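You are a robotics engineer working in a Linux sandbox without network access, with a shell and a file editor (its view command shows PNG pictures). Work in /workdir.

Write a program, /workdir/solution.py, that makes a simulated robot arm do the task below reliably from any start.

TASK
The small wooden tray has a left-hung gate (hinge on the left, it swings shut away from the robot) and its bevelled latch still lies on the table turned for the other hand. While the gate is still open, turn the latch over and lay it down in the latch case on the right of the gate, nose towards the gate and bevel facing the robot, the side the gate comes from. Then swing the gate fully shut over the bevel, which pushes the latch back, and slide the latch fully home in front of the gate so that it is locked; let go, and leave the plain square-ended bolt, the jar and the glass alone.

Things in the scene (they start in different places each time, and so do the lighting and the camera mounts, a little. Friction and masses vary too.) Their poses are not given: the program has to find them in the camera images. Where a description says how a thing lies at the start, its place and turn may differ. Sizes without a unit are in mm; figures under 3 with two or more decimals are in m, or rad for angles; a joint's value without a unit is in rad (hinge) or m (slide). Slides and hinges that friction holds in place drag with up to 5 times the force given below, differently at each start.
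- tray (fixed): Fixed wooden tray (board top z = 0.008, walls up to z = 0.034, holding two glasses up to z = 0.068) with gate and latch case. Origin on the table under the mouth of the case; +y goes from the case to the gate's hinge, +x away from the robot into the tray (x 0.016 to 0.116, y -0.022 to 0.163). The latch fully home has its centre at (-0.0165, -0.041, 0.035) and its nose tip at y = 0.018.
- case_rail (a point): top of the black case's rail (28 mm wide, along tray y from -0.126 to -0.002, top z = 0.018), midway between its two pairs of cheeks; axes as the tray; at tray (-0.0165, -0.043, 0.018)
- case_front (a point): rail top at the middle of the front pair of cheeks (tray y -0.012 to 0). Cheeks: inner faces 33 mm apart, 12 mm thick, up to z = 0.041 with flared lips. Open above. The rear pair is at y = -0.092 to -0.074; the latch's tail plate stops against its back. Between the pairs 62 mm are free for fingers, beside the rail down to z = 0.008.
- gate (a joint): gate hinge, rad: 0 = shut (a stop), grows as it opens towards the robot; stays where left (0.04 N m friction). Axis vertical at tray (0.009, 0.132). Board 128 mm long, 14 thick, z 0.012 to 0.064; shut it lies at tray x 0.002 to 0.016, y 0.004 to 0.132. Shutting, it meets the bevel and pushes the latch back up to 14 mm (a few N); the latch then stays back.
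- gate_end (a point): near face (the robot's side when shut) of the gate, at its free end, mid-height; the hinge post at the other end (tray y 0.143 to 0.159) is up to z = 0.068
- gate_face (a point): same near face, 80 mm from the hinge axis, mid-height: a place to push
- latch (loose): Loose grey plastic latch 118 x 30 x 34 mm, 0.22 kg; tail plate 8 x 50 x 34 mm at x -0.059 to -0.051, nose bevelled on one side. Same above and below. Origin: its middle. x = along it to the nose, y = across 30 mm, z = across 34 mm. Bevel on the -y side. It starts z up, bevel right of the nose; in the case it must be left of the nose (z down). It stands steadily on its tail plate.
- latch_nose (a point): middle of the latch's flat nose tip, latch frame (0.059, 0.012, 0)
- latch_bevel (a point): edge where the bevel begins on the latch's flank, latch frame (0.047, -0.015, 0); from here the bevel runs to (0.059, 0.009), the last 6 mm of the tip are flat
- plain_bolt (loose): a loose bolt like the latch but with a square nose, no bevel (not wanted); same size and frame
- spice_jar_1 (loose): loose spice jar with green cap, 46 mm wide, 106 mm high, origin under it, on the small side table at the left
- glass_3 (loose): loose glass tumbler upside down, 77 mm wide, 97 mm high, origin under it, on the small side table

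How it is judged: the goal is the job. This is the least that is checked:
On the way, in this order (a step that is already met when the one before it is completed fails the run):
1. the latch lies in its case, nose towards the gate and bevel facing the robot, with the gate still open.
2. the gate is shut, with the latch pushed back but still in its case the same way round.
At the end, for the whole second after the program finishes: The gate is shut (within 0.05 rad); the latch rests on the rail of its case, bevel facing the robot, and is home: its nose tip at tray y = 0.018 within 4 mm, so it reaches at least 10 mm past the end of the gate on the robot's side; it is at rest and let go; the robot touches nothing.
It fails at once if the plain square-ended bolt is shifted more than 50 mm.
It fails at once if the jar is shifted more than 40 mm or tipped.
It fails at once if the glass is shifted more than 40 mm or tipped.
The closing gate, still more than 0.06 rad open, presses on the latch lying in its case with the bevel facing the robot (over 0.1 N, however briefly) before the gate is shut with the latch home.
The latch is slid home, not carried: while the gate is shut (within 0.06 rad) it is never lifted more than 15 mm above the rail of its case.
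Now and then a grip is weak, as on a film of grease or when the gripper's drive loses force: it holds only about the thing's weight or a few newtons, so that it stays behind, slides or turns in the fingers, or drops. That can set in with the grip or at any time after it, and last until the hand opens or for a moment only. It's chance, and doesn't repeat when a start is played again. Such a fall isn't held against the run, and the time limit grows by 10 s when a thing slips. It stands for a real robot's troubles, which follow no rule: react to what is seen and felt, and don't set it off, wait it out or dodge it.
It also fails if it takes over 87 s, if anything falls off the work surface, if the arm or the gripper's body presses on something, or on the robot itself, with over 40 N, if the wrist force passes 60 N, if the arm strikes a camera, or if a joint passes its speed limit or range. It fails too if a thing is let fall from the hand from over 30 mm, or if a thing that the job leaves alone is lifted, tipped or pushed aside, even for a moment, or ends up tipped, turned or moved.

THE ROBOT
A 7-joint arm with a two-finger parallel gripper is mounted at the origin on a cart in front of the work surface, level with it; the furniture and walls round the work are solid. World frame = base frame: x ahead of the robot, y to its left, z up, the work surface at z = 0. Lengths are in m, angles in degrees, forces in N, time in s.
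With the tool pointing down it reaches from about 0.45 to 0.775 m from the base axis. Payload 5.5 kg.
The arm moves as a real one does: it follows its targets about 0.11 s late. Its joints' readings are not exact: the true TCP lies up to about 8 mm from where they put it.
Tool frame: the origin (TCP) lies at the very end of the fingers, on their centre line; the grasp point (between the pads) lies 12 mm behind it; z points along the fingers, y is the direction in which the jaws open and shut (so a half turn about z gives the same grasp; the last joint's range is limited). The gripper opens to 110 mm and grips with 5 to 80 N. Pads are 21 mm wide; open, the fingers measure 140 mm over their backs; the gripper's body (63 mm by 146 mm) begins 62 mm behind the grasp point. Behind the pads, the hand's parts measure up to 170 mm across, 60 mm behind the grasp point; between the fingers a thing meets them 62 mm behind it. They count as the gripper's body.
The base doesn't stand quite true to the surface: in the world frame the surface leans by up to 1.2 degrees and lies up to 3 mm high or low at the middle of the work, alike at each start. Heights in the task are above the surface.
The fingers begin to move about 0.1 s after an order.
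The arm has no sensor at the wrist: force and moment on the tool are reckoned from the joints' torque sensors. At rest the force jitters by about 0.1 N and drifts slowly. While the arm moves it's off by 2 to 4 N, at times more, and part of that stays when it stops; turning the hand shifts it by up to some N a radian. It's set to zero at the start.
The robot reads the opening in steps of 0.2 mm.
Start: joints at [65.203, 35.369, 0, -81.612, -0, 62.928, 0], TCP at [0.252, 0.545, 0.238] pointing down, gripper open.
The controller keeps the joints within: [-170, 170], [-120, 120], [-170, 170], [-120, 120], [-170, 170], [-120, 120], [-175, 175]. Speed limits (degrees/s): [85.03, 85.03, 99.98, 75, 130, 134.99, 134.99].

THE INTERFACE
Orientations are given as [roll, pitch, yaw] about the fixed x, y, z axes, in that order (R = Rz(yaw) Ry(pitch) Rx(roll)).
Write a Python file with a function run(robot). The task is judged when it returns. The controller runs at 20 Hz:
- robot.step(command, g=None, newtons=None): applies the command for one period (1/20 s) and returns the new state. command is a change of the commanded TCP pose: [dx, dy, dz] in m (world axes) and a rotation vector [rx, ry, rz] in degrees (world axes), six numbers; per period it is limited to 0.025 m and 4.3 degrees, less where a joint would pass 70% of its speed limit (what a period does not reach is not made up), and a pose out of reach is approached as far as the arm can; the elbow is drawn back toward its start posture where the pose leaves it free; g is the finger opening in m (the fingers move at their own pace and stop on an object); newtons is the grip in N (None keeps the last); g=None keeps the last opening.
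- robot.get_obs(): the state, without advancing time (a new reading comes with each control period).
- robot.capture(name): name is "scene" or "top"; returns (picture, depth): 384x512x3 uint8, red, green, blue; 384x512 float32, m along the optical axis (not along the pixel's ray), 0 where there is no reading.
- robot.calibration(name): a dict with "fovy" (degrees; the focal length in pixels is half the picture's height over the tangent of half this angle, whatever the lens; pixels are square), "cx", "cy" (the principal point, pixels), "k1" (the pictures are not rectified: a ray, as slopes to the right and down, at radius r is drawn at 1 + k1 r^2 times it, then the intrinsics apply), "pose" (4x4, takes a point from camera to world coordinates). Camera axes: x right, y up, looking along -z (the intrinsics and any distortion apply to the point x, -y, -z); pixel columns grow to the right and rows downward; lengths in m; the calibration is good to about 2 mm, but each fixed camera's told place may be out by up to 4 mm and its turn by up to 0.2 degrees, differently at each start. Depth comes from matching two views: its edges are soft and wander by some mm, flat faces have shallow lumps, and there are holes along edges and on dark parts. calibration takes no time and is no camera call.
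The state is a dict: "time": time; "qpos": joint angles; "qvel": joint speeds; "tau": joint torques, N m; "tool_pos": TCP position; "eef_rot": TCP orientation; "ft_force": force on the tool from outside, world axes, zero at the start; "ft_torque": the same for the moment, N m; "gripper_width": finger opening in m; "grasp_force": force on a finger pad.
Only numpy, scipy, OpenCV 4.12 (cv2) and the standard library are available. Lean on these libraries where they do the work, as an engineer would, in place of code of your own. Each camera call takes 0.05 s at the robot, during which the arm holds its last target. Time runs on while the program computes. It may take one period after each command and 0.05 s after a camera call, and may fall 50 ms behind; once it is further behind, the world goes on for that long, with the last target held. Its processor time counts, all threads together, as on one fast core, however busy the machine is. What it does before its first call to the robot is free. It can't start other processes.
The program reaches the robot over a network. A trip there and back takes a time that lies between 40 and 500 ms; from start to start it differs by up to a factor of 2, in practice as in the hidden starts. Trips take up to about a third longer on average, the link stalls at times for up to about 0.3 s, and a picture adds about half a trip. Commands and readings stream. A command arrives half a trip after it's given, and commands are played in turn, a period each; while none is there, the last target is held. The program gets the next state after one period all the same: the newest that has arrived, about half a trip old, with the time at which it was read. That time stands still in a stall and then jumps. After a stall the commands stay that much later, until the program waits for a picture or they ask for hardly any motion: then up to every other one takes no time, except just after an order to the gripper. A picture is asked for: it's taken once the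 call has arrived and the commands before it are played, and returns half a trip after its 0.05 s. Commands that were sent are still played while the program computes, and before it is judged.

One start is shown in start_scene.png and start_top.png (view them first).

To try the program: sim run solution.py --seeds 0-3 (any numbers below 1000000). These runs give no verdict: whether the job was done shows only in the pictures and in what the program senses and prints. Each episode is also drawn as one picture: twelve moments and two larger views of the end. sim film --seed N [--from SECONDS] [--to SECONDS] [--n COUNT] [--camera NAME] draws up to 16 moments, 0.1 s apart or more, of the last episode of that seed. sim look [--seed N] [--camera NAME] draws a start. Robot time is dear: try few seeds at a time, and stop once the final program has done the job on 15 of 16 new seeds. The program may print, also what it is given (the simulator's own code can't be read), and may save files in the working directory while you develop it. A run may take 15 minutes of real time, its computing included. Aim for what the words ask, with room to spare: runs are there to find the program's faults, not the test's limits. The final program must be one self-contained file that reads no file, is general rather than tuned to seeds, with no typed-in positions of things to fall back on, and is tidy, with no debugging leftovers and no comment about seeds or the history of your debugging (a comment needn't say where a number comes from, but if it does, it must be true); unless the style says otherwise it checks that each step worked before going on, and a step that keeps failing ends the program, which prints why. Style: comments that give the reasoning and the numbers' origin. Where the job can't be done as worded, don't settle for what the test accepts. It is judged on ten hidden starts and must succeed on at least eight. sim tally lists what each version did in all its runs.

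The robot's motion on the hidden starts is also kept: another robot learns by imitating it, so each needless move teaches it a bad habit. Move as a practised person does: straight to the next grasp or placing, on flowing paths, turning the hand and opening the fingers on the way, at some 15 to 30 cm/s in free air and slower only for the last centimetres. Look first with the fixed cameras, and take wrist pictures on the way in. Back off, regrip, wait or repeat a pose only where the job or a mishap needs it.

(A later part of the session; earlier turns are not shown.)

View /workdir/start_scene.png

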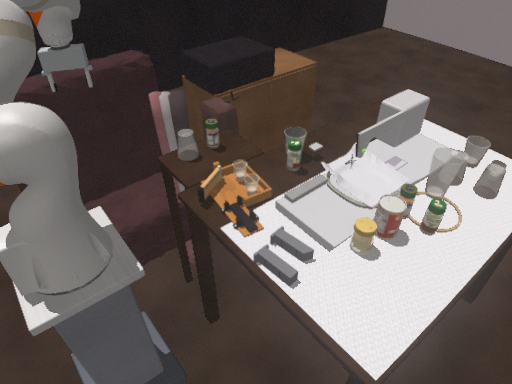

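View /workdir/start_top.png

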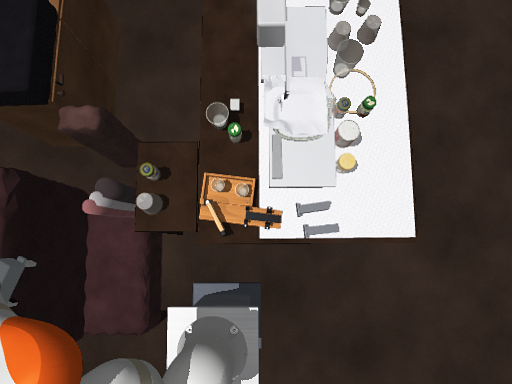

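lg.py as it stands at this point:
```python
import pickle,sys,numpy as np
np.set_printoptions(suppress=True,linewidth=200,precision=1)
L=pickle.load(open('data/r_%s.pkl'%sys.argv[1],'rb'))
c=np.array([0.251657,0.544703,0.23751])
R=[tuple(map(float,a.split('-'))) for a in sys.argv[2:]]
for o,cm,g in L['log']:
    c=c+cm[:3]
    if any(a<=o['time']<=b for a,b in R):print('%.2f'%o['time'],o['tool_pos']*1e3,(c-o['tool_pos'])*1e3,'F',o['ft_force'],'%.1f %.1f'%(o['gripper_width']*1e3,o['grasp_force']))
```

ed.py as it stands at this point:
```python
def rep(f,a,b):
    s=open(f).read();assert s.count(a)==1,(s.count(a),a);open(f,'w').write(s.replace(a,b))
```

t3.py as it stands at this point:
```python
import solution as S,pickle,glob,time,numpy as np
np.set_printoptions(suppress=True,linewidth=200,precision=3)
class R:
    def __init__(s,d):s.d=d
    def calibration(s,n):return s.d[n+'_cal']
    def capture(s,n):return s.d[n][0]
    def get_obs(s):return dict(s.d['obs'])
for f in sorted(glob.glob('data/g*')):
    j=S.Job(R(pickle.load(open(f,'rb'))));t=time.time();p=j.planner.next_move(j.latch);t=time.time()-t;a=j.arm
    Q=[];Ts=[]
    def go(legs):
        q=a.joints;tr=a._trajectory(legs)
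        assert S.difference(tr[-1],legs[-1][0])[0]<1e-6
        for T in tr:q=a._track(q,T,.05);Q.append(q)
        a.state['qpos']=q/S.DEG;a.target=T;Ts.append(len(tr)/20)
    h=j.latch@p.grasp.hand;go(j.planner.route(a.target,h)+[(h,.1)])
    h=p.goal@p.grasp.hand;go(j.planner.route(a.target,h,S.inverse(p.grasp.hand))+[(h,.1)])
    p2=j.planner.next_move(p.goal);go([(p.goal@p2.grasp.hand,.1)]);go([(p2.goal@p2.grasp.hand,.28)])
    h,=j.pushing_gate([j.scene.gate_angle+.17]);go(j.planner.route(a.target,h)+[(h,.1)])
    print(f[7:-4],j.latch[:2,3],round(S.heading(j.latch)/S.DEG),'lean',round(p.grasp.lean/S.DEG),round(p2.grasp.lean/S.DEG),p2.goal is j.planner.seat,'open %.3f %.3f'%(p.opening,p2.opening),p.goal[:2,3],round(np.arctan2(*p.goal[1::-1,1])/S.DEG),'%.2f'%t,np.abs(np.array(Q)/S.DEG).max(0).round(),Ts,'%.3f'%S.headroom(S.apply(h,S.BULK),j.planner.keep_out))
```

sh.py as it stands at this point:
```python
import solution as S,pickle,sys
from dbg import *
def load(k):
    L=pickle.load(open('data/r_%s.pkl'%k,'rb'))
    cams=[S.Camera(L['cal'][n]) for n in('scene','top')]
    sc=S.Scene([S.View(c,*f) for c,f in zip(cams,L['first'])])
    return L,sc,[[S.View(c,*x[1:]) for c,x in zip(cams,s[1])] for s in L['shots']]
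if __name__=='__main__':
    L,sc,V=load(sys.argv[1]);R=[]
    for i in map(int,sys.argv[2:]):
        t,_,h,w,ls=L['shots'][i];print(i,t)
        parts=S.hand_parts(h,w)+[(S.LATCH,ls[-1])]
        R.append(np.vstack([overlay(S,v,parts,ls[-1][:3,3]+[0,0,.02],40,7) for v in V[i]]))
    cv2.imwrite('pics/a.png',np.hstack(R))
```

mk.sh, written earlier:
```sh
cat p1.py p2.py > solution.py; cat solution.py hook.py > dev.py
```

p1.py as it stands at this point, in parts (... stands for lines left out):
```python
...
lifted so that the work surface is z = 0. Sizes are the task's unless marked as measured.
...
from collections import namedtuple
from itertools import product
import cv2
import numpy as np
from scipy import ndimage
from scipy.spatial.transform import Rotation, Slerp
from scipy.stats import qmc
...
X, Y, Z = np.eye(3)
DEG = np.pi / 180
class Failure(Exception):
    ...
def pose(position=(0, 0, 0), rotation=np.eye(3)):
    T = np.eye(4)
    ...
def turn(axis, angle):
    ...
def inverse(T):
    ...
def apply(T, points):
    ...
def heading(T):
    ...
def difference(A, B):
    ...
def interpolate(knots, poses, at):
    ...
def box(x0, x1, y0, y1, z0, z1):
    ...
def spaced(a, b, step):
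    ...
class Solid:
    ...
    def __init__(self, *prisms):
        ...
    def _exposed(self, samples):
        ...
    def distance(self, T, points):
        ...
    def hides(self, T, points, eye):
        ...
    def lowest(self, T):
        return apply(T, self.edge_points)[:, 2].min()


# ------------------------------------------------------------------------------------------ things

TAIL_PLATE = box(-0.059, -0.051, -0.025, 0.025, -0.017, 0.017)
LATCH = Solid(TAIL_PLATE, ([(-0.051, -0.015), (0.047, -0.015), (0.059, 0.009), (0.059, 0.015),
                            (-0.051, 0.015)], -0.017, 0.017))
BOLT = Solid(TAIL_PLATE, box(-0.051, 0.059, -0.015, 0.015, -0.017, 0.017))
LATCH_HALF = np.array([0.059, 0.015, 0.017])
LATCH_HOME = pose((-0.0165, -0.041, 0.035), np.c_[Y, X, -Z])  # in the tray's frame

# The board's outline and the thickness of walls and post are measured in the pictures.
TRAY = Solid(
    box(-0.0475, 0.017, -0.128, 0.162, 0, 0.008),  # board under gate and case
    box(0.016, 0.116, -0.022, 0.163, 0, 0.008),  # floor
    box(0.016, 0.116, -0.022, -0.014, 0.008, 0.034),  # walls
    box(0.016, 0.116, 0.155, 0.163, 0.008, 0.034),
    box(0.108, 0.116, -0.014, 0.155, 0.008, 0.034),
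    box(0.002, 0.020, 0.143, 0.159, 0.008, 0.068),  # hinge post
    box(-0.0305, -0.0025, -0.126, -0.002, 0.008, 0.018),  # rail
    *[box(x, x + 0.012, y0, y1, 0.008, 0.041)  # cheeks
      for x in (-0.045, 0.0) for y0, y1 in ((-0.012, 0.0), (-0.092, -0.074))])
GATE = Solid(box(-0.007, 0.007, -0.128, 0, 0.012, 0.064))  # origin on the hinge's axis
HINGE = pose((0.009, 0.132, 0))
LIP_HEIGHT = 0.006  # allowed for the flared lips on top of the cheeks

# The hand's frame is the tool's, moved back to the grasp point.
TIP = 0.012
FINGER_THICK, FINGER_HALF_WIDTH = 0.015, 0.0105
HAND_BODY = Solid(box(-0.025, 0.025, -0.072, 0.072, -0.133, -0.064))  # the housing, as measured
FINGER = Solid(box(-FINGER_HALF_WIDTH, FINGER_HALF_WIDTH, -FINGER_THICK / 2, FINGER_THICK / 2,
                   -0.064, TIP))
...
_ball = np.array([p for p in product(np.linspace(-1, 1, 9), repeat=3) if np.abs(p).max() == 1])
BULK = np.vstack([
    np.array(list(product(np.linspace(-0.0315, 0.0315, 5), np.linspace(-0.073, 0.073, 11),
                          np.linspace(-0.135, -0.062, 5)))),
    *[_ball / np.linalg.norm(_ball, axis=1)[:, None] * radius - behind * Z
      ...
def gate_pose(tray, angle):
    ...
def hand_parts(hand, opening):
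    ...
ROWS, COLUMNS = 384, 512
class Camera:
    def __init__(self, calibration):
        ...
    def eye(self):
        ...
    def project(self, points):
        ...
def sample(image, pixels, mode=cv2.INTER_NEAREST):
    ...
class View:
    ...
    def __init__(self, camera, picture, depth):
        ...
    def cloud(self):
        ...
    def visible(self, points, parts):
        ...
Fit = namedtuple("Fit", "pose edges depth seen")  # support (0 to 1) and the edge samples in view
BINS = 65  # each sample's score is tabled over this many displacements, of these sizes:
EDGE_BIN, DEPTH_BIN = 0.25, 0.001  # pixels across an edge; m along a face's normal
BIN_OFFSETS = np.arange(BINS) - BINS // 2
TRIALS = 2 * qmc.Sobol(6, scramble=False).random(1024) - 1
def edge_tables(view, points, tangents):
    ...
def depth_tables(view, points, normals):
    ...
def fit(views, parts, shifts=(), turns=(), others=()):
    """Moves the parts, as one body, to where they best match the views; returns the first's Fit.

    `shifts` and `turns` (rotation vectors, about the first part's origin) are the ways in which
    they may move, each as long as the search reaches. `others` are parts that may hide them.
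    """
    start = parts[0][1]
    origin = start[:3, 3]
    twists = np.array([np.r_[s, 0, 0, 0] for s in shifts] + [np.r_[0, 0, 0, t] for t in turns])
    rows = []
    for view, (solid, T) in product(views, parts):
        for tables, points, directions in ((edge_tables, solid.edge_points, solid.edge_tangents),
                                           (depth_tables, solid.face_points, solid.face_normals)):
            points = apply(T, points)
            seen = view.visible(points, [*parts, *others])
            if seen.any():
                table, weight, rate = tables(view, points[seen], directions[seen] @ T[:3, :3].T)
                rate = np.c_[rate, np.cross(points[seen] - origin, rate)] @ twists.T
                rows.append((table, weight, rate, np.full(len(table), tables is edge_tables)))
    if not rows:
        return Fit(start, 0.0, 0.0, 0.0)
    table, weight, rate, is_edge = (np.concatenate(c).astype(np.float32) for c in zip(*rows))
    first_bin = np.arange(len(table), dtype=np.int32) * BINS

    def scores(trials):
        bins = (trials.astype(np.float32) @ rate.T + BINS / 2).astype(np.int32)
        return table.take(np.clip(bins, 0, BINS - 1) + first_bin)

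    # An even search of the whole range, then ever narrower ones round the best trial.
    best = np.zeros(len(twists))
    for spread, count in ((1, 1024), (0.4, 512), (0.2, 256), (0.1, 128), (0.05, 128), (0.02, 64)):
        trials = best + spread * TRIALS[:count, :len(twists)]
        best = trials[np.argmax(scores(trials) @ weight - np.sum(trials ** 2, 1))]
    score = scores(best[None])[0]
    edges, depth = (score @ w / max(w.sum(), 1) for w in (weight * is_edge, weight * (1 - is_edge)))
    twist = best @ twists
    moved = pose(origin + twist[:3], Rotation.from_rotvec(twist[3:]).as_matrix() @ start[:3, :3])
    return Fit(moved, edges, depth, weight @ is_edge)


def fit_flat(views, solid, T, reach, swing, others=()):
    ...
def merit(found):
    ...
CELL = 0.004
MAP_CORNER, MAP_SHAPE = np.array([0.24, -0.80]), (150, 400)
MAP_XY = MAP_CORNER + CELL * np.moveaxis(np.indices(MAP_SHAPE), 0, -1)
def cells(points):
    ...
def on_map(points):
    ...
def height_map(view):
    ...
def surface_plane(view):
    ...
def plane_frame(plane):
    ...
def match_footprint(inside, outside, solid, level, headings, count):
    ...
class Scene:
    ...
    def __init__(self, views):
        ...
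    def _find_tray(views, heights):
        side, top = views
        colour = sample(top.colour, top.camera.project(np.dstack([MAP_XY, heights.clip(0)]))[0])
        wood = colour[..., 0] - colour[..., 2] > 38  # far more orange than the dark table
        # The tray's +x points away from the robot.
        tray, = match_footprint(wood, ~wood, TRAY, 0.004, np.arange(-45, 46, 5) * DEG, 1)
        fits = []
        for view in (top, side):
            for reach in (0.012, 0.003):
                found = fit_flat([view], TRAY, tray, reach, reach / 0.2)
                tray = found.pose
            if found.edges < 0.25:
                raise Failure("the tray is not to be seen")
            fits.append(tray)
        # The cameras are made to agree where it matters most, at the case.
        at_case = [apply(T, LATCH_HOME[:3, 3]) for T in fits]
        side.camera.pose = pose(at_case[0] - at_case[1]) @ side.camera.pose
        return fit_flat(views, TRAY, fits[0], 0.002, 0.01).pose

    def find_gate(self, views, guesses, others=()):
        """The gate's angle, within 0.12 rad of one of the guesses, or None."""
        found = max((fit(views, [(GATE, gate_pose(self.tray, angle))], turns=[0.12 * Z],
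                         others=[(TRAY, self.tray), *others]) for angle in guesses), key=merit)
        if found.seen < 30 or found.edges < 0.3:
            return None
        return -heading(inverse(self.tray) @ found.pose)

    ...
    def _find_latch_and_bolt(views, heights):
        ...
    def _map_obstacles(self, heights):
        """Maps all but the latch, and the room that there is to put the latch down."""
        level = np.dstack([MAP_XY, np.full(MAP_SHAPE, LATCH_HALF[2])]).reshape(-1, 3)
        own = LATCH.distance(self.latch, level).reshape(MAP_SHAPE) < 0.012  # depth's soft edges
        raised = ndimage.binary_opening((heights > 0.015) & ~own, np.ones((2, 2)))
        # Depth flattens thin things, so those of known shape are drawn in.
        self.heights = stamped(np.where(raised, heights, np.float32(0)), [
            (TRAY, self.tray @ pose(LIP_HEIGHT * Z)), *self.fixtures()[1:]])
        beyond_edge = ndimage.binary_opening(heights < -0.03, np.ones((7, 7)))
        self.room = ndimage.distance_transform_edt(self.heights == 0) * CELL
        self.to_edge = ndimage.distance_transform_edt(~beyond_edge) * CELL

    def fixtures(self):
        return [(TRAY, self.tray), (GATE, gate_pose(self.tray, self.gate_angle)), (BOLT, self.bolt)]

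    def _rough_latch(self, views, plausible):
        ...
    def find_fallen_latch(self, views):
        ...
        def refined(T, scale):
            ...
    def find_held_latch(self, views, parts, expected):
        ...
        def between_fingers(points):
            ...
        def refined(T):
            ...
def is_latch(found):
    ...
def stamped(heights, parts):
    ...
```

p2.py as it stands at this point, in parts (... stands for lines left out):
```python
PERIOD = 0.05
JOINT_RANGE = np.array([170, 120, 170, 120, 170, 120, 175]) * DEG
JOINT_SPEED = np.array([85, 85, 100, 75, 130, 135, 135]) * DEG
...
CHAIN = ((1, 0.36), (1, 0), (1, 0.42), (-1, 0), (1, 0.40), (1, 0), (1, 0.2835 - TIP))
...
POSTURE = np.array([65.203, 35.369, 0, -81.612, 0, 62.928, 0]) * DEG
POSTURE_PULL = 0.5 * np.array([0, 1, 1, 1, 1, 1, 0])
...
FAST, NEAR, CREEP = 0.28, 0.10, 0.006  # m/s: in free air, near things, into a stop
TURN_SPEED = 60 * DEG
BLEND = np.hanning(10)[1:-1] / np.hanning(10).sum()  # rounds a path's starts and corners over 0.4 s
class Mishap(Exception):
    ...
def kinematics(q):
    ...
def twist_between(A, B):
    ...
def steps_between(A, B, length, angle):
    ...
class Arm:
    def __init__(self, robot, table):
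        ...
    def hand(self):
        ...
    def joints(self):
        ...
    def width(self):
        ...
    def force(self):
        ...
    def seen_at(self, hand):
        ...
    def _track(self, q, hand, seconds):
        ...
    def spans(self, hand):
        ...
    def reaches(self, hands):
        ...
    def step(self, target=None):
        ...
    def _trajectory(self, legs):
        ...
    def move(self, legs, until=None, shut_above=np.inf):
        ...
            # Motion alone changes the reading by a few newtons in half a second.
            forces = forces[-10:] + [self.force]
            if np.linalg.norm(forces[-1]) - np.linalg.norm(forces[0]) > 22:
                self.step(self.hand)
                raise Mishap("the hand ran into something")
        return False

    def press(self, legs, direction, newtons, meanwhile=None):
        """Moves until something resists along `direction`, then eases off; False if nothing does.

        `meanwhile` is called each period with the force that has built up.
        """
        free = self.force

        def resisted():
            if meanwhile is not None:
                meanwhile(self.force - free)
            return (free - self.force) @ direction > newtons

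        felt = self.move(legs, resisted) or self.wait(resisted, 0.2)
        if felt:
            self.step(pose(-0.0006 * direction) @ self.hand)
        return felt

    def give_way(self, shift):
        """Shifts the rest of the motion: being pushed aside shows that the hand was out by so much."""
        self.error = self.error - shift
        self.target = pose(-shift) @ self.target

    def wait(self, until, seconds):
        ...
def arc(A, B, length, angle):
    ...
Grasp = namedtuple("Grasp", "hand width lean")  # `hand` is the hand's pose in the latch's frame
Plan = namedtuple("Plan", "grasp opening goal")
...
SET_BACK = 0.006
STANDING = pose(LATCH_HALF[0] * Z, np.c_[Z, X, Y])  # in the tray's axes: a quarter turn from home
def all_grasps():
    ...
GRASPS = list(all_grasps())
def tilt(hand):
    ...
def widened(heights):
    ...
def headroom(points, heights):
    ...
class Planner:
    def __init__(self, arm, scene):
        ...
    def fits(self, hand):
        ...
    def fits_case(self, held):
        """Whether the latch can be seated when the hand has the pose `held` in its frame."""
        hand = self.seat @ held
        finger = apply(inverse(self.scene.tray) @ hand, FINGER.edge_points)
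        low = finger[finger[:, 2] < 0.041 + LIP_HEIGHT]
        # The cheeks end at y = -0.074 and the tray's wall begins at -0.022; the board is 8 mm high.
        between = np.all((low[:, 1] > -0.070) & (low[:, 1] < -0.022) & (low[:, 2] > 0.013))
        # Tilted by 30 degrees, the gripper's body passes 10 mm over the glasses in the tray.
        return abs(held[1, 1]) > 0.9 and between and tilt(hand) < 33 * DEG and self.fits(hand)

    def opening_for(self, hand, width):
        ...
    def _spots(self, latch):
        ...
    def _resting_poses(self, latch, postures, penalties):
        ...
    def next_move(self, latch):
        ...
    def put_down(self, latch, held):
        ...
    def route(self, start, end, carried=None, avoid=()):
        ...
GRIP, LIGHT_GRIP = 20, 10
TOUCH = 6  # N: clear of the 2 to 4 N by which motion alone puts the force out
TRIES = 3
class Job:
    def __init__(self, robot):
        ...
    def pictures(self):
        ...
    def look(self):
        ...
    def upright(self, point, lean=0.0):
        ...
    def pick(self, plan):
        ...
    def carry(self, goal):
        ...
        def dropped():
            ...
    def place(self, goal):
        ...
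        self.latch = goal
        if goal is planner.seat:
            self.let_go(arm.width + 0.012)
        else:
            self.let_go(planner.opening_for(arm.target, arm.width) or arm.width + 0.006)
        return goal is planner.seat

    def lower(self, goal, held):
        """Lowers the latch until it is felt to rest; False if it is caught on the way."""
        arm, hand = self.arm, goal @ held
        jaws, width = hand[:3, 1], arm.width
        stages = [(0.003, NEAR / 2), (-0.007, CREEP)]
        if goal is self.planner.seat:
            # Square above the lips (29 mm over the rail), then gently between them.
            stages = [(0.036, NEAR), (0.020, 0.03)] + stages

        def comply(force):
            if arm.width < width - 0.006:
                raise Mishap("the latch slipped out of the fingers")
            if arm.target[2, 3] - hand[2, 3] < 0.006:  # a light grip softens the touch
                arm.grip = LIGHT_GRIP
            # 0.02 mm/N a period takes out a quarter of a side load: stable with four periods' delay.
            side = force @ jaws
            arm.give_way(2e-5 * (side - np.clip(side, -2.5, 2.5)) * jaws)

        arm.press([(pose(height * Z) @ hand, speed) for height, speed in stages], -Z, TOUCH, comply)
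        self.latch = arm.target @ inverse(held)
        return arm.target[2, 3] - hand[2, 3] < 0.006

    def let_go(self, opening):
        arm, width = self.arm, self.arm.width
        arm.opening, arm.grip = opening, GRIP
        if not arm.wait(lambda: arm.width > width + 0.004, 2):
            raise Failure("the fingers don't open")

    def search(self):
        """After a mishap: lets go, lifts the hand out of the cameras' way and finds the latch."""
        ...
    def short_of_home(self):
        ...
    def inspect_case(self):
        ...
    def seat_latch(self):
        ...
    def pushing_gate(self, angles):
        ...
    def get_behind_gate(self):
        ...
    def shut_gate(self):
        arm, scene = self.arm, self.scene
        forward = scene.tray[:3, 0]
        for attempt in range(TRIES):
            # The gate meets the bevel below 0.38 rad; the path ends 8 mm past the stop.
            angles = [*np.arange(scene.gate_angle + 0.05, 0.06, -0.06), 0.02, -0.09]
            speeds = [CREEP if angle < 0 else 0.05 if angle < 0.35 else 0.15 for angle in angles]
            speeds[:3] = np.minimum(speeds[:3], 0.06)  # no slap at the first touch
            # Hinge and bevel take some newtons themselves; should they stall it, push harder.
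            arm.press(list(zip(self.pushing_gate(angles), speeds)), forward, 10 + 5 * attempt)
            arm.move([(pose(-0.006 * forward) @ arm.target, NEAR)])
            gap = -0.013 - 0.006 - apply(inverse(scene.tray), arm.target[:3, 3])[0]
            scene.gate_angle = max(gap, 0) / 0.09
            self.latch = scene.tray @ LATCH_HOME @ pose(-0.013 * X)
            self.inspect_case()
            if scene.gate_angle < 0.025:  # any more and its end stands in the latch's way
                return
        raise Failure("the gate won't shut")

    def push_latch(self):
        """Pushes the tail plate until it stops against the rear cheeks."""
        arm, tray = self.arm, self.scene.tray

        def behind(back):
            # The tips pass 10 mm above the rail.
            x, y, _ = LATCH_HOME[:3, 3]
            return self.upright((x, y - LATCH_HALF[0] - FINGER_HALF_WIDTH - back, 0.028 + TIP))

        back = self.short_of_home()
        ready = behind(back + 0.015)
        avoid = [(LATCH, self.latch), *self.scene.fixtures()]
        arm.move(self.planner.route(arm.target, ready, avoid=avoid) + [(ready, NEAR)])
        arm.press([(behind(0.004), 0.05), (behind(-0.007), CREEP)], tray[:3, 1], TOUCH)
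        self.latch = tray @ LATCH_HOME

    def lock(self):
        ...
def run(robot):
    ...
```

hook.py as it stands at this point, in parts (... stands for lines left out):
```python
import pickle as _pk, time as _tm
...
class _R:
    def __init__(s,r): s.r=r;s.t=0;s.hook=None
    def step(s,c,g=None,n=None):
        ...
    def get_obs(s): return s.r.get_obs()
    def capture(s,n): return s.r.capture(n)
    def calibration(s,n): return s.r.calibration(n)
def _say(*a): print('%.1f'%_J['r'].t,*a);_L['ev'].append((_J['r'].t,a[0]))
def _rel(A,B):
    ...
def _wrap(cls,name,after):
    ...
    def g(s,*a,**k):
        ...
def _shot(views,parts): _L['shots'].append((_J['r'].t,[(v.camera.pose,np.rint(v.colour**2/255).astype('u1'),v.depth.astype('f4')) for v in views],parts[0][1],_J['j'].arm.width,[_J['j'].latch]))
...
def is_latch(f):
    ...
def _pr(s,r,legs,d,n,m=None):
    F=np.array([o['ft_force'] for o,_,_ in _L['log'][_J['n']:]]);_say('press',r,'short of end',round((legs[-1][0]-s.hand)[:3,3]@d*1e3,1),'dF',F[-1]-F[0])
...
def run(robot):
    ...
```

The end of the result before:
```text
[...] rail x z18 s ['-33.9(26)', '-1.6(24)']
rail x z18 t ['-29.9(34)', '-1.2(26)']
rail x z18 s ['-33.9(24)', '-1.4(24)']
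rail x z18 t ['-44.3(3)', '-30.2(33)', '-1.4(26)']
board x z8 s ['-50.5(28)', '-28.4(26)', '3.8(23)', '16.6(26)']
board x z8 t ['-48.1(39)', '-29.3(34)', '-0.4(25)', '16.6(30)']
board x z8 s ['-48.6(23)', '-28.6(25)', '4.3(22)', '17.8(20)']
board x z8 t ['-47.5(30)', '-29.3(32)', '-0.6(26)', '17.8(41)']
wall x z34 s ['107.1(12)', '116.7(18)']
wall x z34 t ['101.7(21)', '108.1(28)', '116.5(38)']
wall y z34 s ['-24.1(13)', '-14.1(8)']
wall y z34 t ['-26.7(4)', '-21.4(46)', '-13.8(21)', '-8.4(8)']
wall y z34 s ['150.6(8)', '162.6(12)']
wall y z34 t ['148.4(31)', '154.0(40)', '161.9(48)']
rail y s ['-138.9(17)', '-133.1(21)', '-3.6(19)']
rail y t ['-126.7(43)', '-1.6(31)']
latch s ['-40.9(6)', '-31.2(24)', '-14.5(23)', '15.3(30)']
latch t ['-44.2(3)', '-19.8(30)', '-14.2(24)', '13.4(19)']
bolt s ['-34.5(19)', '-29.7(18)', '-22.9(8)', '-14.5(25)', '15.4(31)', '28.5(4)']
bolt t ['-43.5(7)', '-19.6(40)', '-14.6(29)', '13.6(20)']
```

```bash
cd /workdir; python3 lg.py 0.354699 21.85-22.2 27.2-27.6 31.7-32.05; python3 - <<'E'
from ed import rep
f='p1.py'
s=open(f).read()
a=s.index("# The board's outline");b=s.index("GATE = Solid")
s=s[:a]+'''# The board's outline and the thickness of walls and post are measured in the pictures.
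TRAY = Solid(
    box(-0.049, 0.016, -0.128, 0.162, 0, 0.008),  # board under gate and case
    box(0.016, 0.116, -0.022, 0.163, 0, 0.008),  # floor
    box(0.016, 0.116, -0.022, -0.014, 0.008, 0.034),  # walls
    box(0.016, 0.116, 0.155, 0.163, 0.008, 0.034),
    box(0.108, 0.116, -0.014, 0.155, 0.008, 0.034),
    box(-0.0305, -0.0025, -0.126, -0.002, 0.008, 0.018))  # rail
# Boxes round the hinge post and the flared cheeks: good as obstacles, too rough to be fitted.
POSTS = Solid(box(0.002, 0.020, 0.143, 0.159, 0.008, 0.068),
              *[box(x, x + 0.012, y0, y1, 0.008, 0.041)
                for x in (-0.045, 0.0) for y0, y1 in ((-0.012, 0.0), (-0.092, -0.074))])
'''+s[b:]
open(f,'w').write(s)
rep(f,"LIP_HEIGHT = 0.006  # allowed for the flared lips on top of the cheeks\n","")
rep(f,"""np.float32(0)), [
            (TRAY, self.tray @ pose(LIP_HEIGHT * Z)), *self.fixtures()[1:]])""","np.float32(0)), self.fixtures())")
rep(f,"return [(TRAY, self.tray), (GATE, gate_pose(self.tray, self.gate_angle)), (BOLT, self.bolt)]","return [(TRAY, self.tray), (POSTS, self.tray), (BOLT, self.bolt),\n                (GATE, gate_pose(self.tray, self.gate_angle))]")
rep(f,"fit_flat([view], TRAY, tray, reach, reach / 0.2)","fit_flat([view], TRAY, tray, reach, reach / 0.2, [(POSTS, tray)])")
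rep(f,"fits[0], 0.002, 0.01)","fits[0], 0.002, 0.01, [(POSTS, fits[0])])")
rep(f,"others=[(TRAY, self.tray), *others]","others=[(POSTS, self.tray), *others]")
rep(f,"""    best = np.zeros(len(twists))
""","""    best = np.zeros(len(twists))
    # Depth has small things some 2 mm too far away, so it only decides what the edges leave open.
    say = weight * np.where(is_edge, 1, 0.3).astype(np.float32)
""")
rep(f,"scores(trials) @ weight - np.sum(trials ** 2, 1)","scores(trials) @ say - 0.5 * np.sum(trials ** 2, 1)")
f='p2.py'
rep(f,"< 0.041 + LIP_HEIGHT]","< 0.045]")
s=open(f).read()
a=s.index("    def press(");b=s.index("    def give_way(")
s=s[:a]+'''    def press(self, legs, direction, enough):
        """Moves until `enough(force built up)`, then eases off against `direction`; False if never."""
        free = self.force

        def resisted():
            return enough(self.force - free)

        felt = self.move(legs, resisted) or self.wait(resisted, 0.2)
        if felt:
            self.step(pose(-0.0006 * direction) @ self.hand)
        return felt

'''+s[b:]
a=s.index("    def lower(");b=s.index("    def let_go(")
s=s[:a]+'''    def lower(self, goal, held):
        """Lowers the latch until it is felt to rest; False if it is caught on the way."""
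        arm, hand = self.arm, goal @ held
        jaws, width = hand[:3, 1], arm.width
        stages = [(0.003, NEAR / 2), (-0.006, CREEP)]  # height above the goal, speed
        if goal is self.planner.seat:
            # Square above the cheeks (23 mm over the rail), then gently through their flared lips.
            stages = [(0.028, NEAR), (0.012, 0.025)] + stages

        def comply(force):
            if arm.width < width - 0.006:
                raise Mishap("the latch slipped out of the fingers")
            # 0.02 mm/N a period takes out a quarter of a side load: stable with four periods' delay.
            side = force @ jaws
            arm.give_way(2e-5 * (side - np.clip(side, -2.5, 2.5)) * jaws)
            if arm.hand[2, 3] - hand[2, 3] > 0.008:
                return force[2] > 2 * TOUCH  # rubbing past a lip is no touch-down
            arm.grip = LIGHT_GRIP  # softens the touch
            return force[2] > TOUCH

        arm.press([(pose(height * Z) @ hand, speed) for height, speed in stages], -Z, comply)
        self.latch = arm.target @ inverse(held)
        return arm.target[2, 3] - hand[2, 3] < 0.007

'''+s[b:]
open(f,'w').write(s)
rep(f,"speeds)), forward, 10 + 5 * attempt)","speeds)), forward,\n                      lambda force: -force @ forward > newtons)")
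rep(f,"""        for attempt in range(TRIES):
            # The gate meets""","""        for newtons in (10, 15, 20):  # hinge and bevel take some 5 N; if they stall it, push harder
            # The gate meets""")
rep(f,"            # Hinge and bevel take some newtons themselves; should they stall it, push harder.\n","")
rep(f,"tray[:3, 1], TOUCH)","tray[:3, 1],\n                  lambda force: -force @ tray[:3, 1] > TOUCH)")
rep(f,"= 20, 10","= 20, 8")
s=open('hook.py').read()
s=s.replace("'dF',F[-1]-F[0])","'dF',F[-1]-F[0],'Fx',(F-F[0])[:-4,0].min(initial=0).round(1),(F-F[0])[:-4,0].max(initial=0).round(1),'err',s.error*1e3)")
open('hook.py','w').write(s)
E
sh mk.sh; OMP_NUM_THREADS=1 python3 t3.py | cut -c1-60|tail -3; sim run dev.py --seeds 2-4
```

```text
21.88 [ 484.2 -154.4   30.6] [-0.2 -0.1 -0.9] F [-0.8 -1.3 -6. ] 29.9 10.0
21.93 [ 484.2 -154.4   30.3] [-0.2 -0.1 -0.9] F [-1.2 -1.7 -4.2] 29.9 10.0
21.98 [ 484.2 -154.5   30.1] [-0.1 -0.  -1. ] F [-4.5  3.4  9.3] 29.9 10.0
22.02 [ 484.1 -154.5   30. ] [ 0.  -0.   0.8] F [-5.9  3.7 12.4] 30.1 10.0
22.07 [ 484.1 -154.6   29.8] [0.1 0.  1. ] F [-5.7  4.1 14.7] 30.1 10.1
22.13 [ 484.1 -154.5   30.1] [ 0.  -0.   0.7] F [-3.2 -0.8 -7.5] 29.9 20.0
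22.18 [ 484.2 -154.5   30.4] [ 0.  -0.   0.4] F [-3.1 -1.2 -6.7] 29.9 20.0
27.22 [504.5 -50.1  46.7] [ 2.1 -0.3  0.1] F [-7.3 -0.3  1.5] 0.4 2.0
27.27 [504.6 -50.1  46.7] [ 2.3 -0.3  0.1] F [-9.1  0.1  3. ] 0.4 3.1
27.32 [504.6 -50.1  46.6] [ 2.6 -0.4  0.1] F [-12.    0.5   5.5] 0.4 4.6
27.37 [504.7 -50.1  46.6] [ 2.8 -0.4  0.1] F [-15.2   0.8   8.7] 0.4 6.2
27.42 [504.8 -50.2  46.6] [-0.6  0.1 -0. ] F [-18.2   1.8  12.4] 0.4 7.9
27.47 [504.8 -50.2  46.6] [-0.8  0.1  0. ] F [-22.    2.4  15.7] 0.4 9.6
27.52 [504.9 -50.2  46.6] [-1.4  0.2  0. ] F [-25.2   3.2  19.2] 0.4 11.3
27.57 [505.  -50.2  46.6] [-2.4  0.4  0. ] F [-29.4   4.   23.1] 0.4 13.3
31.71 [ 472.7 -211.8   30.1] [ 0.3  2.5 -0. ] F [-1.7 -1.4 -0.4] 0.4 0.6
31.75 [ 472.8 -211.6   30.1] [ 0.2  2.6 -0. ] F [-1.9 -2.9 -0.7] 0.4 1.6
31.80 [ 472.8 -211.5   30.1] [ 0.3  2.8 -0.1] F [-3.  -7.4 -1.5] 0.4 3.6
31.85 [ 472.8 -211.4   30.1] [-0.1 -0.6 -0. ] F [ -3.3 -10.8  -2.3] 0.4 5.4
31.90 [ 472.8 -211.4   30.1] [-0.1 -0.8  0. ] F [ -3.8 -14.5  -3.1] 0.4 7.2
31.96 [ 472.8 -211.3   30.1] [-0.2 -1.4  0.3] F [ -4.5 -18.3  -3.5] 0.4 9.2
32.00 [ 472.8 -211.3   30.1] [-0.4 -2.7  0.9] F [ -5.1 -21.   -3.9] 0.4 10.7
32.05 [ 472.8 -211.2   30.2] [-0.8 -4.7  2.6] F [ -5.9 -24.5  -4.4] 0.4 12.4
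0.356780 [ 0.466 -0.306] -98 lean 40 30 True open 0.048 0.06
0.356996 [ 0.468 -0.283] -95 lean 40 30 True open 0.060 0.06
0.359355 [ 0.508 -0.401] -114 lean 40 30 True open 0.050 0.0
seed 2: ran (38.52 s, 1.24 s of it while the program computed)
  peaks (forces smoothed over 0.04 s; joint_speed as a share of its limit): {'wrist_N': 17.9, 'joint_speed': 0.61}
  printed:
    0.0 plan [ 491.6 -318.9   17. ] lean 40 open 0.06 goal [ 496. -320.   59.] 0.02
    6.7 picked err [ 2.5  1.7 -6.1] q=0.68/0.74/272 w 0.0301
    Looking for the latch again: the latch slipped out of the fingers.
    9.6 fallen [ 476.6 -318.5   21. ] up [0.02, 0.06, 1.0] nose [-0.2 -1.   0. ] q=0.62/0.63/344 0.18
    9.6 plan [ 476.6 -318.5   21. ] lean 40 open 0.06 goal [ 480. -320.   59.] 0.03
    13.2 picked err [ 1.5  5.3 -0.9] q=0.73/0.36/186 w 0.0306
    15.6 held err [ 1.8  4.7 -3.9] [ 0.7  0.  -0.6] [-0.   0.2  0. ] q=0.52/0.80/240 0.07
    17.1 press True short of end 5.8 dF [1.5 0.1 6.5] Fx -0.0 1.5 err [ 1.8  4.7 -3.9]
    17.5 plan [ 480. -320.   59.] lean 30 open 0.06 goal [ 472.2 -143.2   35. ] 0.02
    21.4 picked err [ 5.   3.9 -5.1] q=0.70/0.53/120 w 0.0299
    24.1 held err [ 0.2  2.2 -1.5] [-0.5  0.   1.1] [-0.  -1.8 -0. ] q=0.59/0.66/203 0.05
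    26.6 press True short of end 4.6 dF [-3.9  2.8 15.3] Fx -1.7 2.3 err [ 0.2  2.2 -1.5]
    28.6 case err [ 1.5  1.3 -2.5] [-5.3 -0.4  1.3] [-0.   0.5  0. ] gate 0.926 q=0.60/0.76/279
    31.6 press True short of end 4.9 dF [-15.    0.3   6.6] Fx -6.8 0.1 err [ 1.5  1.3 -2.5]
    32.1 case err [ 2.5  4.2 -4.4] [-13.1  -0.2   0.1] [ 0.   1.2 -0. ] gate 0.005 q=0.55/0.72/242
    35.9 press True short of end 7.0 dF [  0.  -10.9  -1.7] Fx -2.1 1.7 err [ 2.5  4.2 -4.4]
    36.8 case err [ 3.4  5.3 -5.6] [1.6 0.2 2.4] [0.  0.3 0. ] gate 0.016 q=0.74/0.84/212
    The gate is shut and the latch is home.
    log 0.341085
seed 3: stopped at 33.29 s: the force at the wrist passed 60 N (33.29 s, 1.18 s of it while the program computed)
  peaks (forces smoothed over 0.04 s; joint_speed as a share of its limit): {'wrist_N': 91.99, 'joint_speed': 0.61}
  printed:
    0.0 plan [ 436.7 -337.5   17. ] lean 40 open 0.056 goal [ 432. -336.   59.] 0.03
    6.8 picked err [-0.7  0.8 -5. ] q=0.66/0.73/257 w 0.0303
    Looking for the latch again: the latch slipped out of the fingers.
    9.7 fallen [ 417.8 -340.3   20.1] up [0.0, 0.03, 1.0] nose [-0.1 -1.   0. ] q=0.68/0.71/346 0.19
    9.7 plan [ 417.8 -340.3   20.1] lean 40 open 0.06 goal [ 432. -336.   59.] 0.02
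    13.4 picked err [-0.   1.2 -3.4] q=0.68/0.40/206 w 0.0303
    15.9 held err [-4.5 -2.2 -1.1] [-3.8 -0.  -1.5] [-0.   0.3 -0. ] q=0.60/0.78/237 0.06
    17.2 press True short of end 6.6 dF [ 1.9  3.9 15.9] Fx -0.7 0.4 err [-4.5 -2.2 -1.1]
    17.4 plan [ 432. -336.   59.] lean 30 open 0.06 goal [ 468.3 -154.9   35. ] 0.02
    21.6 picked err [-0.2 -1.3 -3.3] q=0.67/0.45/152 w 0.0299
    24.4 held err [-4.1 -2.5 -2.3] [ 2.5  0.  -0.8] [ 0.   1.4 -0. ] q=0.68/0.70/210 0.05
    26.6 press True short of end 5.1 dF [-3.1  3.4 15.9] Fx -0.9 1.0 err [-4.1 -2.5 -2.3]
    28.6 case err [-3.2 -2.3 -3.6] [-5.8  0.6  1.9] [-0.   0.3 -0. ] gate 0.763 q=0.74/0.84/295
    31.2 press True short of end 6.8 dF [-14.7  -3.    7.4] Fx -4.8 0.1 err [-3.2 -2.3 -3.6]
    31.7 case err [-1.7 -1.8 -4.5] [-12.2   0.6   0.8] [-0.   2.4  0. ] gate 0.006 q=0.71/0.78/258
seed 4: ran (30.73 s, 0.96 s of it while the program computed)
  peaks (forces smoothed over 0.04 s; joint_speed as a share of its limit): {'wrist_N': 18.03, 'joint_speed': 0.61}
  printed:
    0.0 plan [ 441.9 -344.9   17. ] lean 40 open 0.048 goal [ 432. -336.   59.] 0.02
    6.8 picked err [-4.8  4.7 -5.4] q=0.67/0.71/220 w 0.0303
    9.2 held err [-7.6  2.3 -3.7] [-2.3 -0.   0.8] [ 0.  -0.8 -0. ] q=0.60/0.70/230 0.06
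    10.6 press True short of end 6.8 dF [-1.9  3.6 13.1] Fx -0.9 0.6 err [-7.6  2.3 -3.7]
    10.8 plan [ 432. -336.   59.] lean 30 open 0.06 goal [ 490.9 -128.3   35. ] 0.02
    14.7 picked err [-4.4  3.3 -6.1] q=0.74/0.37/129 w 0.0299
    17.3 held err [-7.4  2.5 -3.6] [-0.4 -0.   1.1] [ 0. -1.  0.] q=0.66/0.76/202 0.05
    19.9 press True short of end 3.4 dF [-2.6  4.8 17.9] Fx -1.8 5.6 err [-7.7  2.6 -3.6]
    21.9 case err [-9.4 -1.1 -2.7] [-4.8  0.5  2.5] [0. 1. 0.] gate 0.945 q=0.73/0.75/290
    24.5 press True short of end 7.1 dF [-13.    0.7   9.3] Fx -4.0 0.1 err [-9.4 -1.1 -2.7]
    25.0 case err [-7.8  1.3 -4.5] [-12.6   1.2   1.8] [-0.  1. -0.] gate 0.004 q=0.67/0.74/262
    28.1 press True short of end 10.0 dF [ -1.8 -10.6  -1.8] Fx -1.1 0.3 err [-7.8  1.3 -4.5]
    29.1 case err [-5.5  2.1 -6.3] [0.4 0.5 2. ] [-0.   0.5 -0. ] gate 0.014 q=0.65/0.83/216
    The gate is shut and the latch is home.
    log 0.358816
seed 2 drawn, picture: /workdir/pics/film_27_2.png
seed 3 drawn, picture: /workdir/pics/film_27_3.png
seed 4 drawn, picture: /workdir/pics/film_27_4.png
3 run
```

```bash
cd /workdir; python3 lg.py 0.341085 6.5-8.0 13.1-13.5; sim film --seed 3 --from 31.7 --to 33.3 --n 9 --camera scene; sim film --seed 2 --from 6.6 --to 8.2 --n 12 --camera top; ls -la data/r_*
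```

```text
6.50 [ 489.1 -310.6   20.4] [ 0.   0.1 -0.2] F [-1.1 -0.7 -0.9] 60.0 0.0
6.55 [ 489.1 -310.5   20.3] [ 0.   0.  -0.1] F [-0.9 -0.9 -0.5] 60.0 0.0
6.60 [ 489.2 -310.5   20.3] [ 0.  0. -0.] F [-1.1 -0.9 -0.5] 53.2 0.0
6.64 [ 489.2 -310.5   20.3] [ 0.  0. -0.] F [-1.  -0.7 -0.4] 40.0 0.0
6.69 [ 489.2 -310.4   20.3] [-0. -0. -0.] F [ 0.2 -2.  -0.8] 30.1 19.8
6.75 [ 489.2 -310.4   20.3] [ 0.  -0.   0.1] F [-0.6 -0.7 -0.4] 30.1 19.8
6.80 [ 489.1 -310.4   20.3] [0.  0.  0.7] F [-0.6 -0.8 -0.4] 30.1 19.8
6.84 [ 489.1 -310.4   20.3] [-0.  -0.   2.1] F [-0.5 -0.5 -1.2] 30.1 19.8
6.90 [ 489.1 -310.4   20.5] [-0.  -0.   4.3] F [ 0.1 -0.7 -2.3] 29.9 11.8
6.95 [ 489.1 -310.4   21.1] [-0.1 -0.1  6.9] F [ 0.3 -0.  -1.9] 29.9 10.7
7.00 [ 489.1 -310.4   22.5] [-0.  -0.2  9.1] F [ 0.3 -1.4 -1.8] 29.9 10.6
7.05 [ 489.  -310.4   24.6] [ 0.  -0.5 10.5] F [ 0.5 -0.9 -2.6] 29.9 10.6
7.09 [ 488.9 -310.6   26.9] [ 0.2 -0.6 11.3] F [ 0.2 -1.4 -2.1] 29.9 10.6
7.14 [ 488.9 -310.8   30.1] [ 0.3 -0.8 10.9] F [ 0.9  0.3 -2.3] 29.9 10.6
7.20 [ 488.9 -311.    33.9] [ 0.4 -1.   9.6] F [-2.3 -0.6 -2.6] 29.9 10.6
7.25 [ 489.  -311.3   37. ] [ 0.4 -1.1  8.9] F [-1.1 -1.  -1. ] 29.9 10.6
7.30 [ 489.1 -311.6   39.8] [ 0.4 -1.3  8.4] F [ 0.2 -1.  -1.4] 29.7 10.6
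7.34 [ 489.2 -311.9   41.9] [ 0.4 -1.5  8.5] F [-0.5  0.6 -1.5] 29.3 10.6
7.39 [ 489.3 -312.3   44.4] [ 0.3 -1.6  8.1] F [ 2.2  0.1 -1.6] 27.4 9.7
7.45 [ 489.4 -312.8   47.2] [ 0.3 -1.6  7.4] F [-0.3  0.1 -1.2] 8.3 0.0
7.50 [ 489.5 -313.3   49.5] [ 0.2 -1.2  5.3] F [ 0.  -0.2 -0.5] 2.8 0.0
7.55 [ 489.5 -313.8   51.6] [ 0.2 -0.8  3.7] F [-2.   0.6  0.9] 0.9 0.0
7.60 [ 489.9 -313.7   53.6] [-0.3 -1.3  3.1] F [1.3 2.8 1.4] 0.4 0.0
7.65 [ 490.  -313.8   54.8] [-0.5 -1.8  4.4] F [ 0.1  1.2 -0.8] 0.4 0.0
7.69 [ 490.  -314.1   55.5] [-0.5 -2.3  7.2] F [ 0.1 -0.  -1.7] 0.4 0.0
7.75 [ 489.7 -314.7   57. ] [-0.4 -2.8  9.9] F [ 0.8  0.3 -1.8] 0.4 0.0
7.80 [ 489.6 -315.4   59.2] [-0.4 -3.2 12.4] F [ 0.1  0.8 -2.3] 0.4 0.0
7.85 [ 489.4 -316.3   62.4] [-0.4 -3.6 14.1] F [-0.2  0.6 -1.4] 0.4 0.0
7.90 [ 489.3 -317.3   66.4] [-0.5 -3.8 15. ] F [-0.3 -0.6 -1.5] 0.4 0.0
7.94 [ 489.2 -318.2   70.1] [-0.5 -4.  16.1] F [-0.  -0.3  0.2] 0.4 0.0
8.00 [ 489.  -319.6   75.6] [-0.5 -3.8 15.5] F [ 0.8 -0.2 -0.8] 0.4 0.0
13.10 [ 475.8 -313.5   18.8] [ 0.1  0.1 -0.1] F [ 0.5 -0.9 -0.4] 60.0 0.0
13.15 [ 475.9 -313.4   18.7] [ 0.  0. -0.] F [ 0.2 -1.  -0.2] 53.2 0.0
13.19 [ 475.9 -313.4   18.7] [ 0.  0. -0.] F [ 0.  -1.1 -0.3] 40.0 0.0
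13.25 [ 475.9 -313.4   18.8] [-0.  -0.  -0.1] F [ 0.  -1.   1.8] 30.6 19.5
13.30 [ 475.9 -313.4   18.8] [-0.  -0.   0.1] F [-0.1 -0.7  2. ] 30.6 19.5
13.35 [ 475.9 -313.4   18.8] [-0.  -0.   0.6] F [-0.1 -0.8  1.8] 30.6 19.5
13.40 [ 475.9 -313.4   18.8] [-0. -0.  2.] F [-0.  -0.8  0.6] 30.6 19.5
13.45 [ 475.9 -313.4   18.9] [-0.  -0.   4.2] F [-0.5 -0.8 -2. ] 30.6 19.4
13.50 [ 475.8 -313.4   19.5] [-0.  -0.1  6.7] F [-0.2 -0.8 -3.4] 30.6 19.4
picture: /workdir/pics/part_0_3.png
picture: /workdir/pics/part_1_2.png
-rw-r--r-- 1 agent agent 27936592 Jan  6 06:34 data/r_0.341085.pkl
-rw-r--r-- 1 agent agent 25143124 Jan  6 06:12 data/r_0.354699.pkl
-rw-r--r-- 1 agent agent  8370756 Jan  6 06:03 data/r_0.356642.pkl
-rw-r--r-- 1 agent agent 22361045 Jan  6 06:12 data/r_0.356996.pkl
-rw-r--r-- 1 agent agent 22345654 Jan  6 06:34 data/r_0.358816.pkl
```

View /workdir/pics/part_0_3.png

View /workdir/pics/part_1_2.png

```bash
cd /workdir; python3 lg.py 0.358816 25.2-27.3; python3 - <<'E'
import sh,solution as S,numpy as np
L,sc,V=sh.load('0.358816');print(sc.table@sc.tray)
E
```

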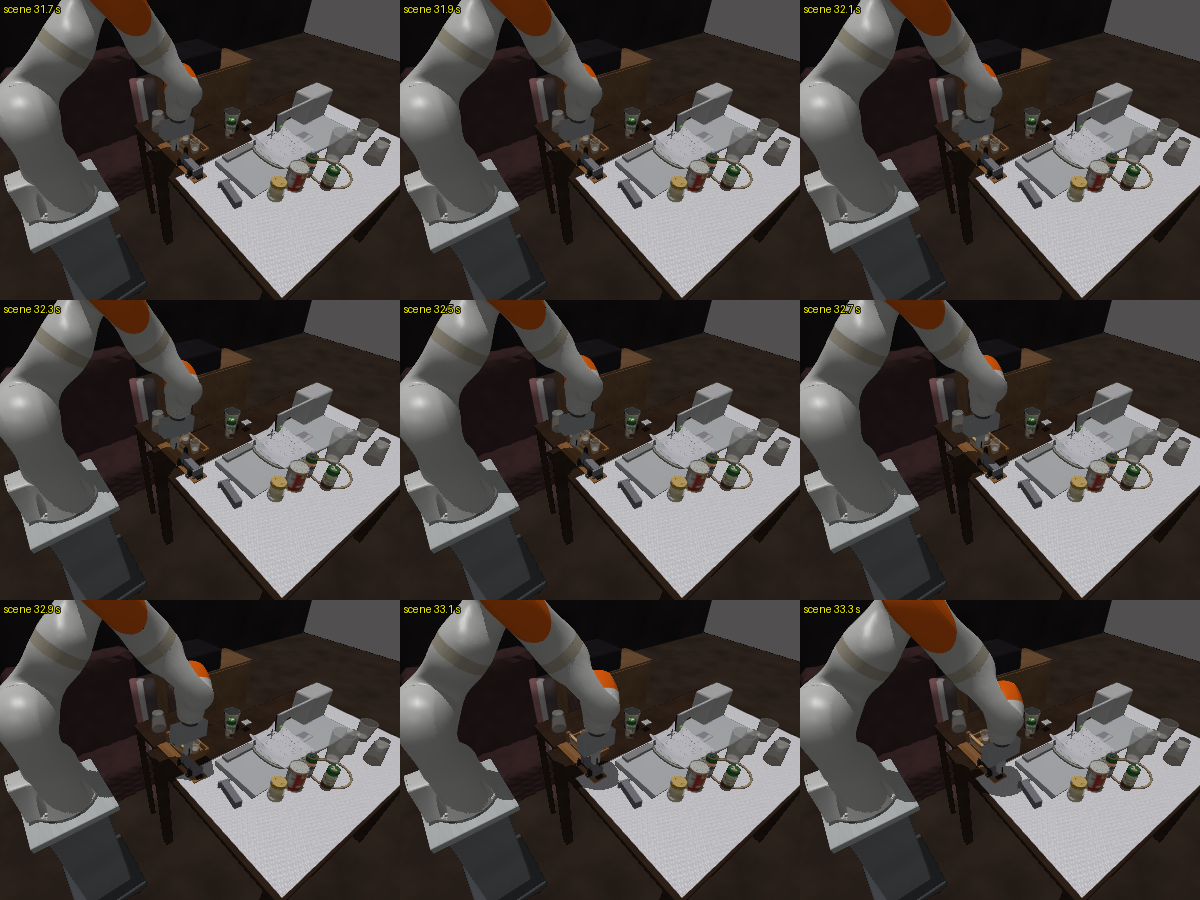

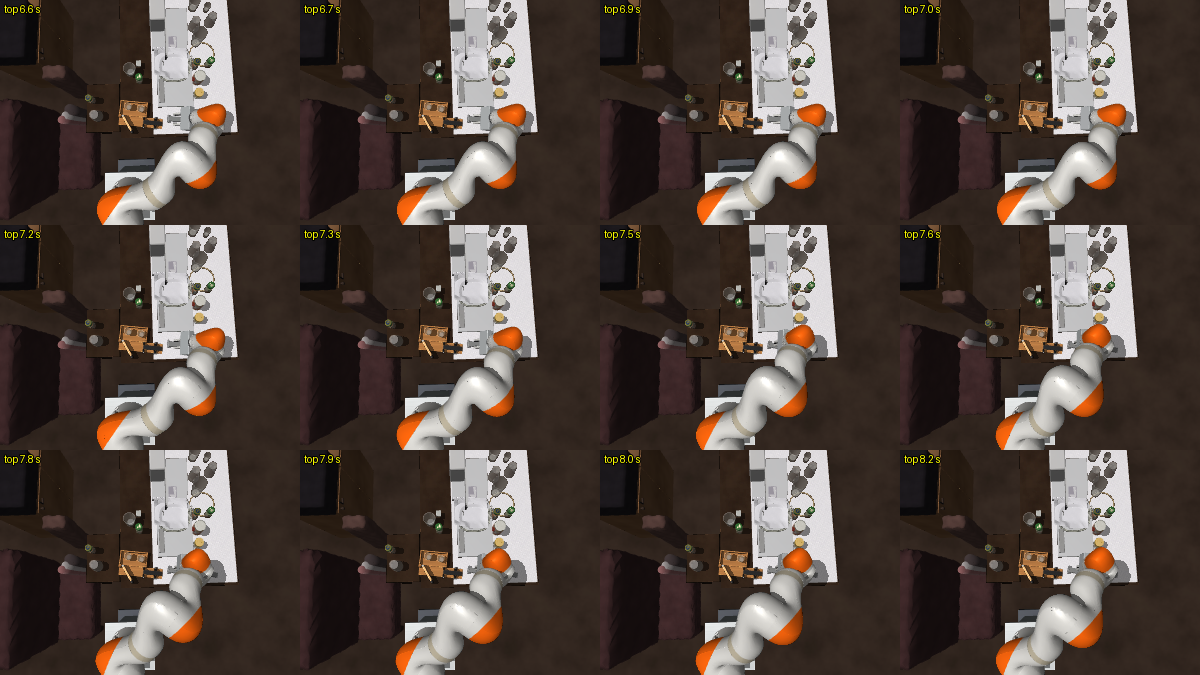

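```text
25.36 [509.9 -28.   45.9] [0.  0.  0.1] F [ 1.8 -0.3  0.1] 0.4 0.0
25.40 [509.9 -28.   45.9] [-0.   0.   0.7] F [ 1.9 -0.3  0.1] 0.4 0.0
25.46 [509.8 -28.   46. ] [-0.   0.   2.1] F [ 2.1 -0.3 -0.2] 0.4 0.0
25.51 [509.8 -28.   46.2] [-0.   0.   4.4] F [ 2.2 -0.5 -0.7] 0.4 0.0
25.55 [509.8 -28.   46.7] [-0.1  0.   7.4] F [ 1.9  0.  -0.2] 0.4 0.0
25.61 [509.8 -28.   48.3] [-0.   0.1 10.3] F [ 2.7 -0.6 -1.6] 0.4 0.0
25.66 [509.7 -28.   50.6] [-0.1 -0.  12.8] F [ 2.3  0.2 -1. ] 0.4 0.0
25.71 [509.7 -27.9  53.9] [-0.1 -0.6 14.3] F [ 2.4 -0.1 -1.4] 0.4 0.0
25.76 [509.6 -28.   58. ] [-0.2 -2.7 14.7] F [ 1.4 -1.2 -0.1] 0.4 0.0
25.81 [509.6 -28.2  62.6] [-0.3 -7.1 14.1] F [1.9 0.8 0.1] 0.4 0.0
25.86 [509.6 -29.   67.2] [ -0.6 -13.9  12.7] F [2.3 1.  0.6] 0.4 0.0
25.91 [509.5 -31.1  71.7] [ -0.9 -22.1  10.8] F [2.  2.7 0.3] 0.4 0.0
25.96 [509.4 -35.6  75.6] [ -1.5 -30.2   8.8] F [2.6 2.2 0.6] 0.4 0.0
26.01 [509.2 -42.7  78.9] [ -2.1 -36.7   6.8] F [1.4 2.9 0. ] 0.4 0.0
26.06 [508.8 -52.3  81.6] [ -2.8 -40.8   4.7] F [2.1 1.9 0. ] 0.4 0.0
26.11 [508.2 -64.   83.7] [ -3.5 -42.9   2.3] F [2.7 1.5 0.8] 0.4 0.0
26.16 [507.5 -77.   85.2] [ -4.2 -43.6  -0.4] F [2.4 0.4 1.5] 0.4 0.0
26.21 [506.5 -90.5  85.8] [ -4.9 -43.7  -3.1] F [ 2.2  0.3 -0. ] 0.4 0.0
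26.26 [ 505.2 -104.2   85.7] [ -5.6 -43.7  -5.4] F [ 2.1 -0.4  0.6] 0.4 0.0
26.31 [ 503.8 -117.9   84.6] [ -6.3 -43.5  -7. ] F [ 2.  -0.4  0.1] 0.4 0.0
26.36 [ 502.1 -131.6   82.9] [ -6.9 -43.3  -8. ] F [ 1.3 -0.7  0. ] 0.4 0.0
26.41 [ 500.2 -145.2   80.6] [ -7.4 -42.7  -8.6] F [ 3.  -0.4 -0.1] 0.4 0.0
26.45 [ 498.5 -156.5   78.5] [ -7.9 -42.8  -9.5] F [2.2 0.7 0.2] 0.4 0.0
26.50 [ 496.3 -169.9   75.8] [ -7.5 -38.5 -10.3] F [ 1.  -0.4 -0. ] 0.4 0.0
26.56 [ 493.6 -184.8   72.5] [ -6.  -29.8 -11. ] F [ 2.5 -1.8 -0.4] 0.4 0.0
26.61 [ 491.4 -196.2   69.4] [ -4.5 -21.8 -12.3] F [ 1.8 -2.4  1.6] 0.4 0.0
26.66 [ 489.5 -205.5   66. ] [ -2.9 -13.9 -13.7] F [ 0.1 -2.2  0.6] 0.4 0.0
26.71 [ 488.2 -212.2   62.1] [ -1.5  -7.6 -14.7] F [ 2.1 -2.3  1.3] 0.4 0.0
26.76 [ 487.3 -216.4   57.8] [ -0.6  -3.4 -15.2] F [ 1.9 -2.1  0.6] 0.4 0.0
26.81 [ 486.9 -218.5   53.1] [ -0.1  -1.3 -14.8] F [ 1.6 -0.4  0.3] 0.4 0.0
26.86 [ 486.7 -219.4   48.3] [  0.1  -0.4 -13.5] F [ 0.2 -1.   0.2] 0.4 0.0
26.90 [ 486.7 -219.6   44.4] [  0.1  -0.2 -11.9] F [2.2 0.3 0.4] 0.4 0.0
26.96 [ 486.8 -219.7   39.5] [ 0.1 -0.1 -8.3] F [ 1.1 -1.1 -1. ] 0.4 0.0
27.01 [ 486.8 -219.7   36. ] [ 0.1 -0.1 -5.3] F [ 1.5  0.6 -1.3] 0.4 0.0
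27.06 [ 486.7 -219.7   33.5] [ 0.1 -0.1 -2.9] F [ 2.1 -0.5  0.4] 0.4 0.0
27.11 [ 486.7 -219.8   31.9] [ 0.1  0.  -1.3] F [ 2.7  0.1 -0.1] 0.4 0.0
27.16 [ 486.8 -219.8   31.1] [ 0.1  0.3 -0.5] F [3.  0.1 0.6] 0.4 0.0
27.21 [ 486.8 -219.8   30.8] [ 0.2  1.  -0.2] F [ 2.8 -0.1  1.2] 0.4 0.0
27.26 [ 486.8 -219.7   30.7] [ 0.3  2.2 -0.1] F [ 2.7 -0.5  1.3] 0.4 0.0
[[ 0.99208792  0.12490632 -0.01264787  0.51305613]
 [-0.12484366  0.99216045  0.00563109 -0.08374618]
 [ 0.01325207 -0.00400753  0.99990416 -0.00231538]
 [ 0.          0.          0.          1.        ]]
```

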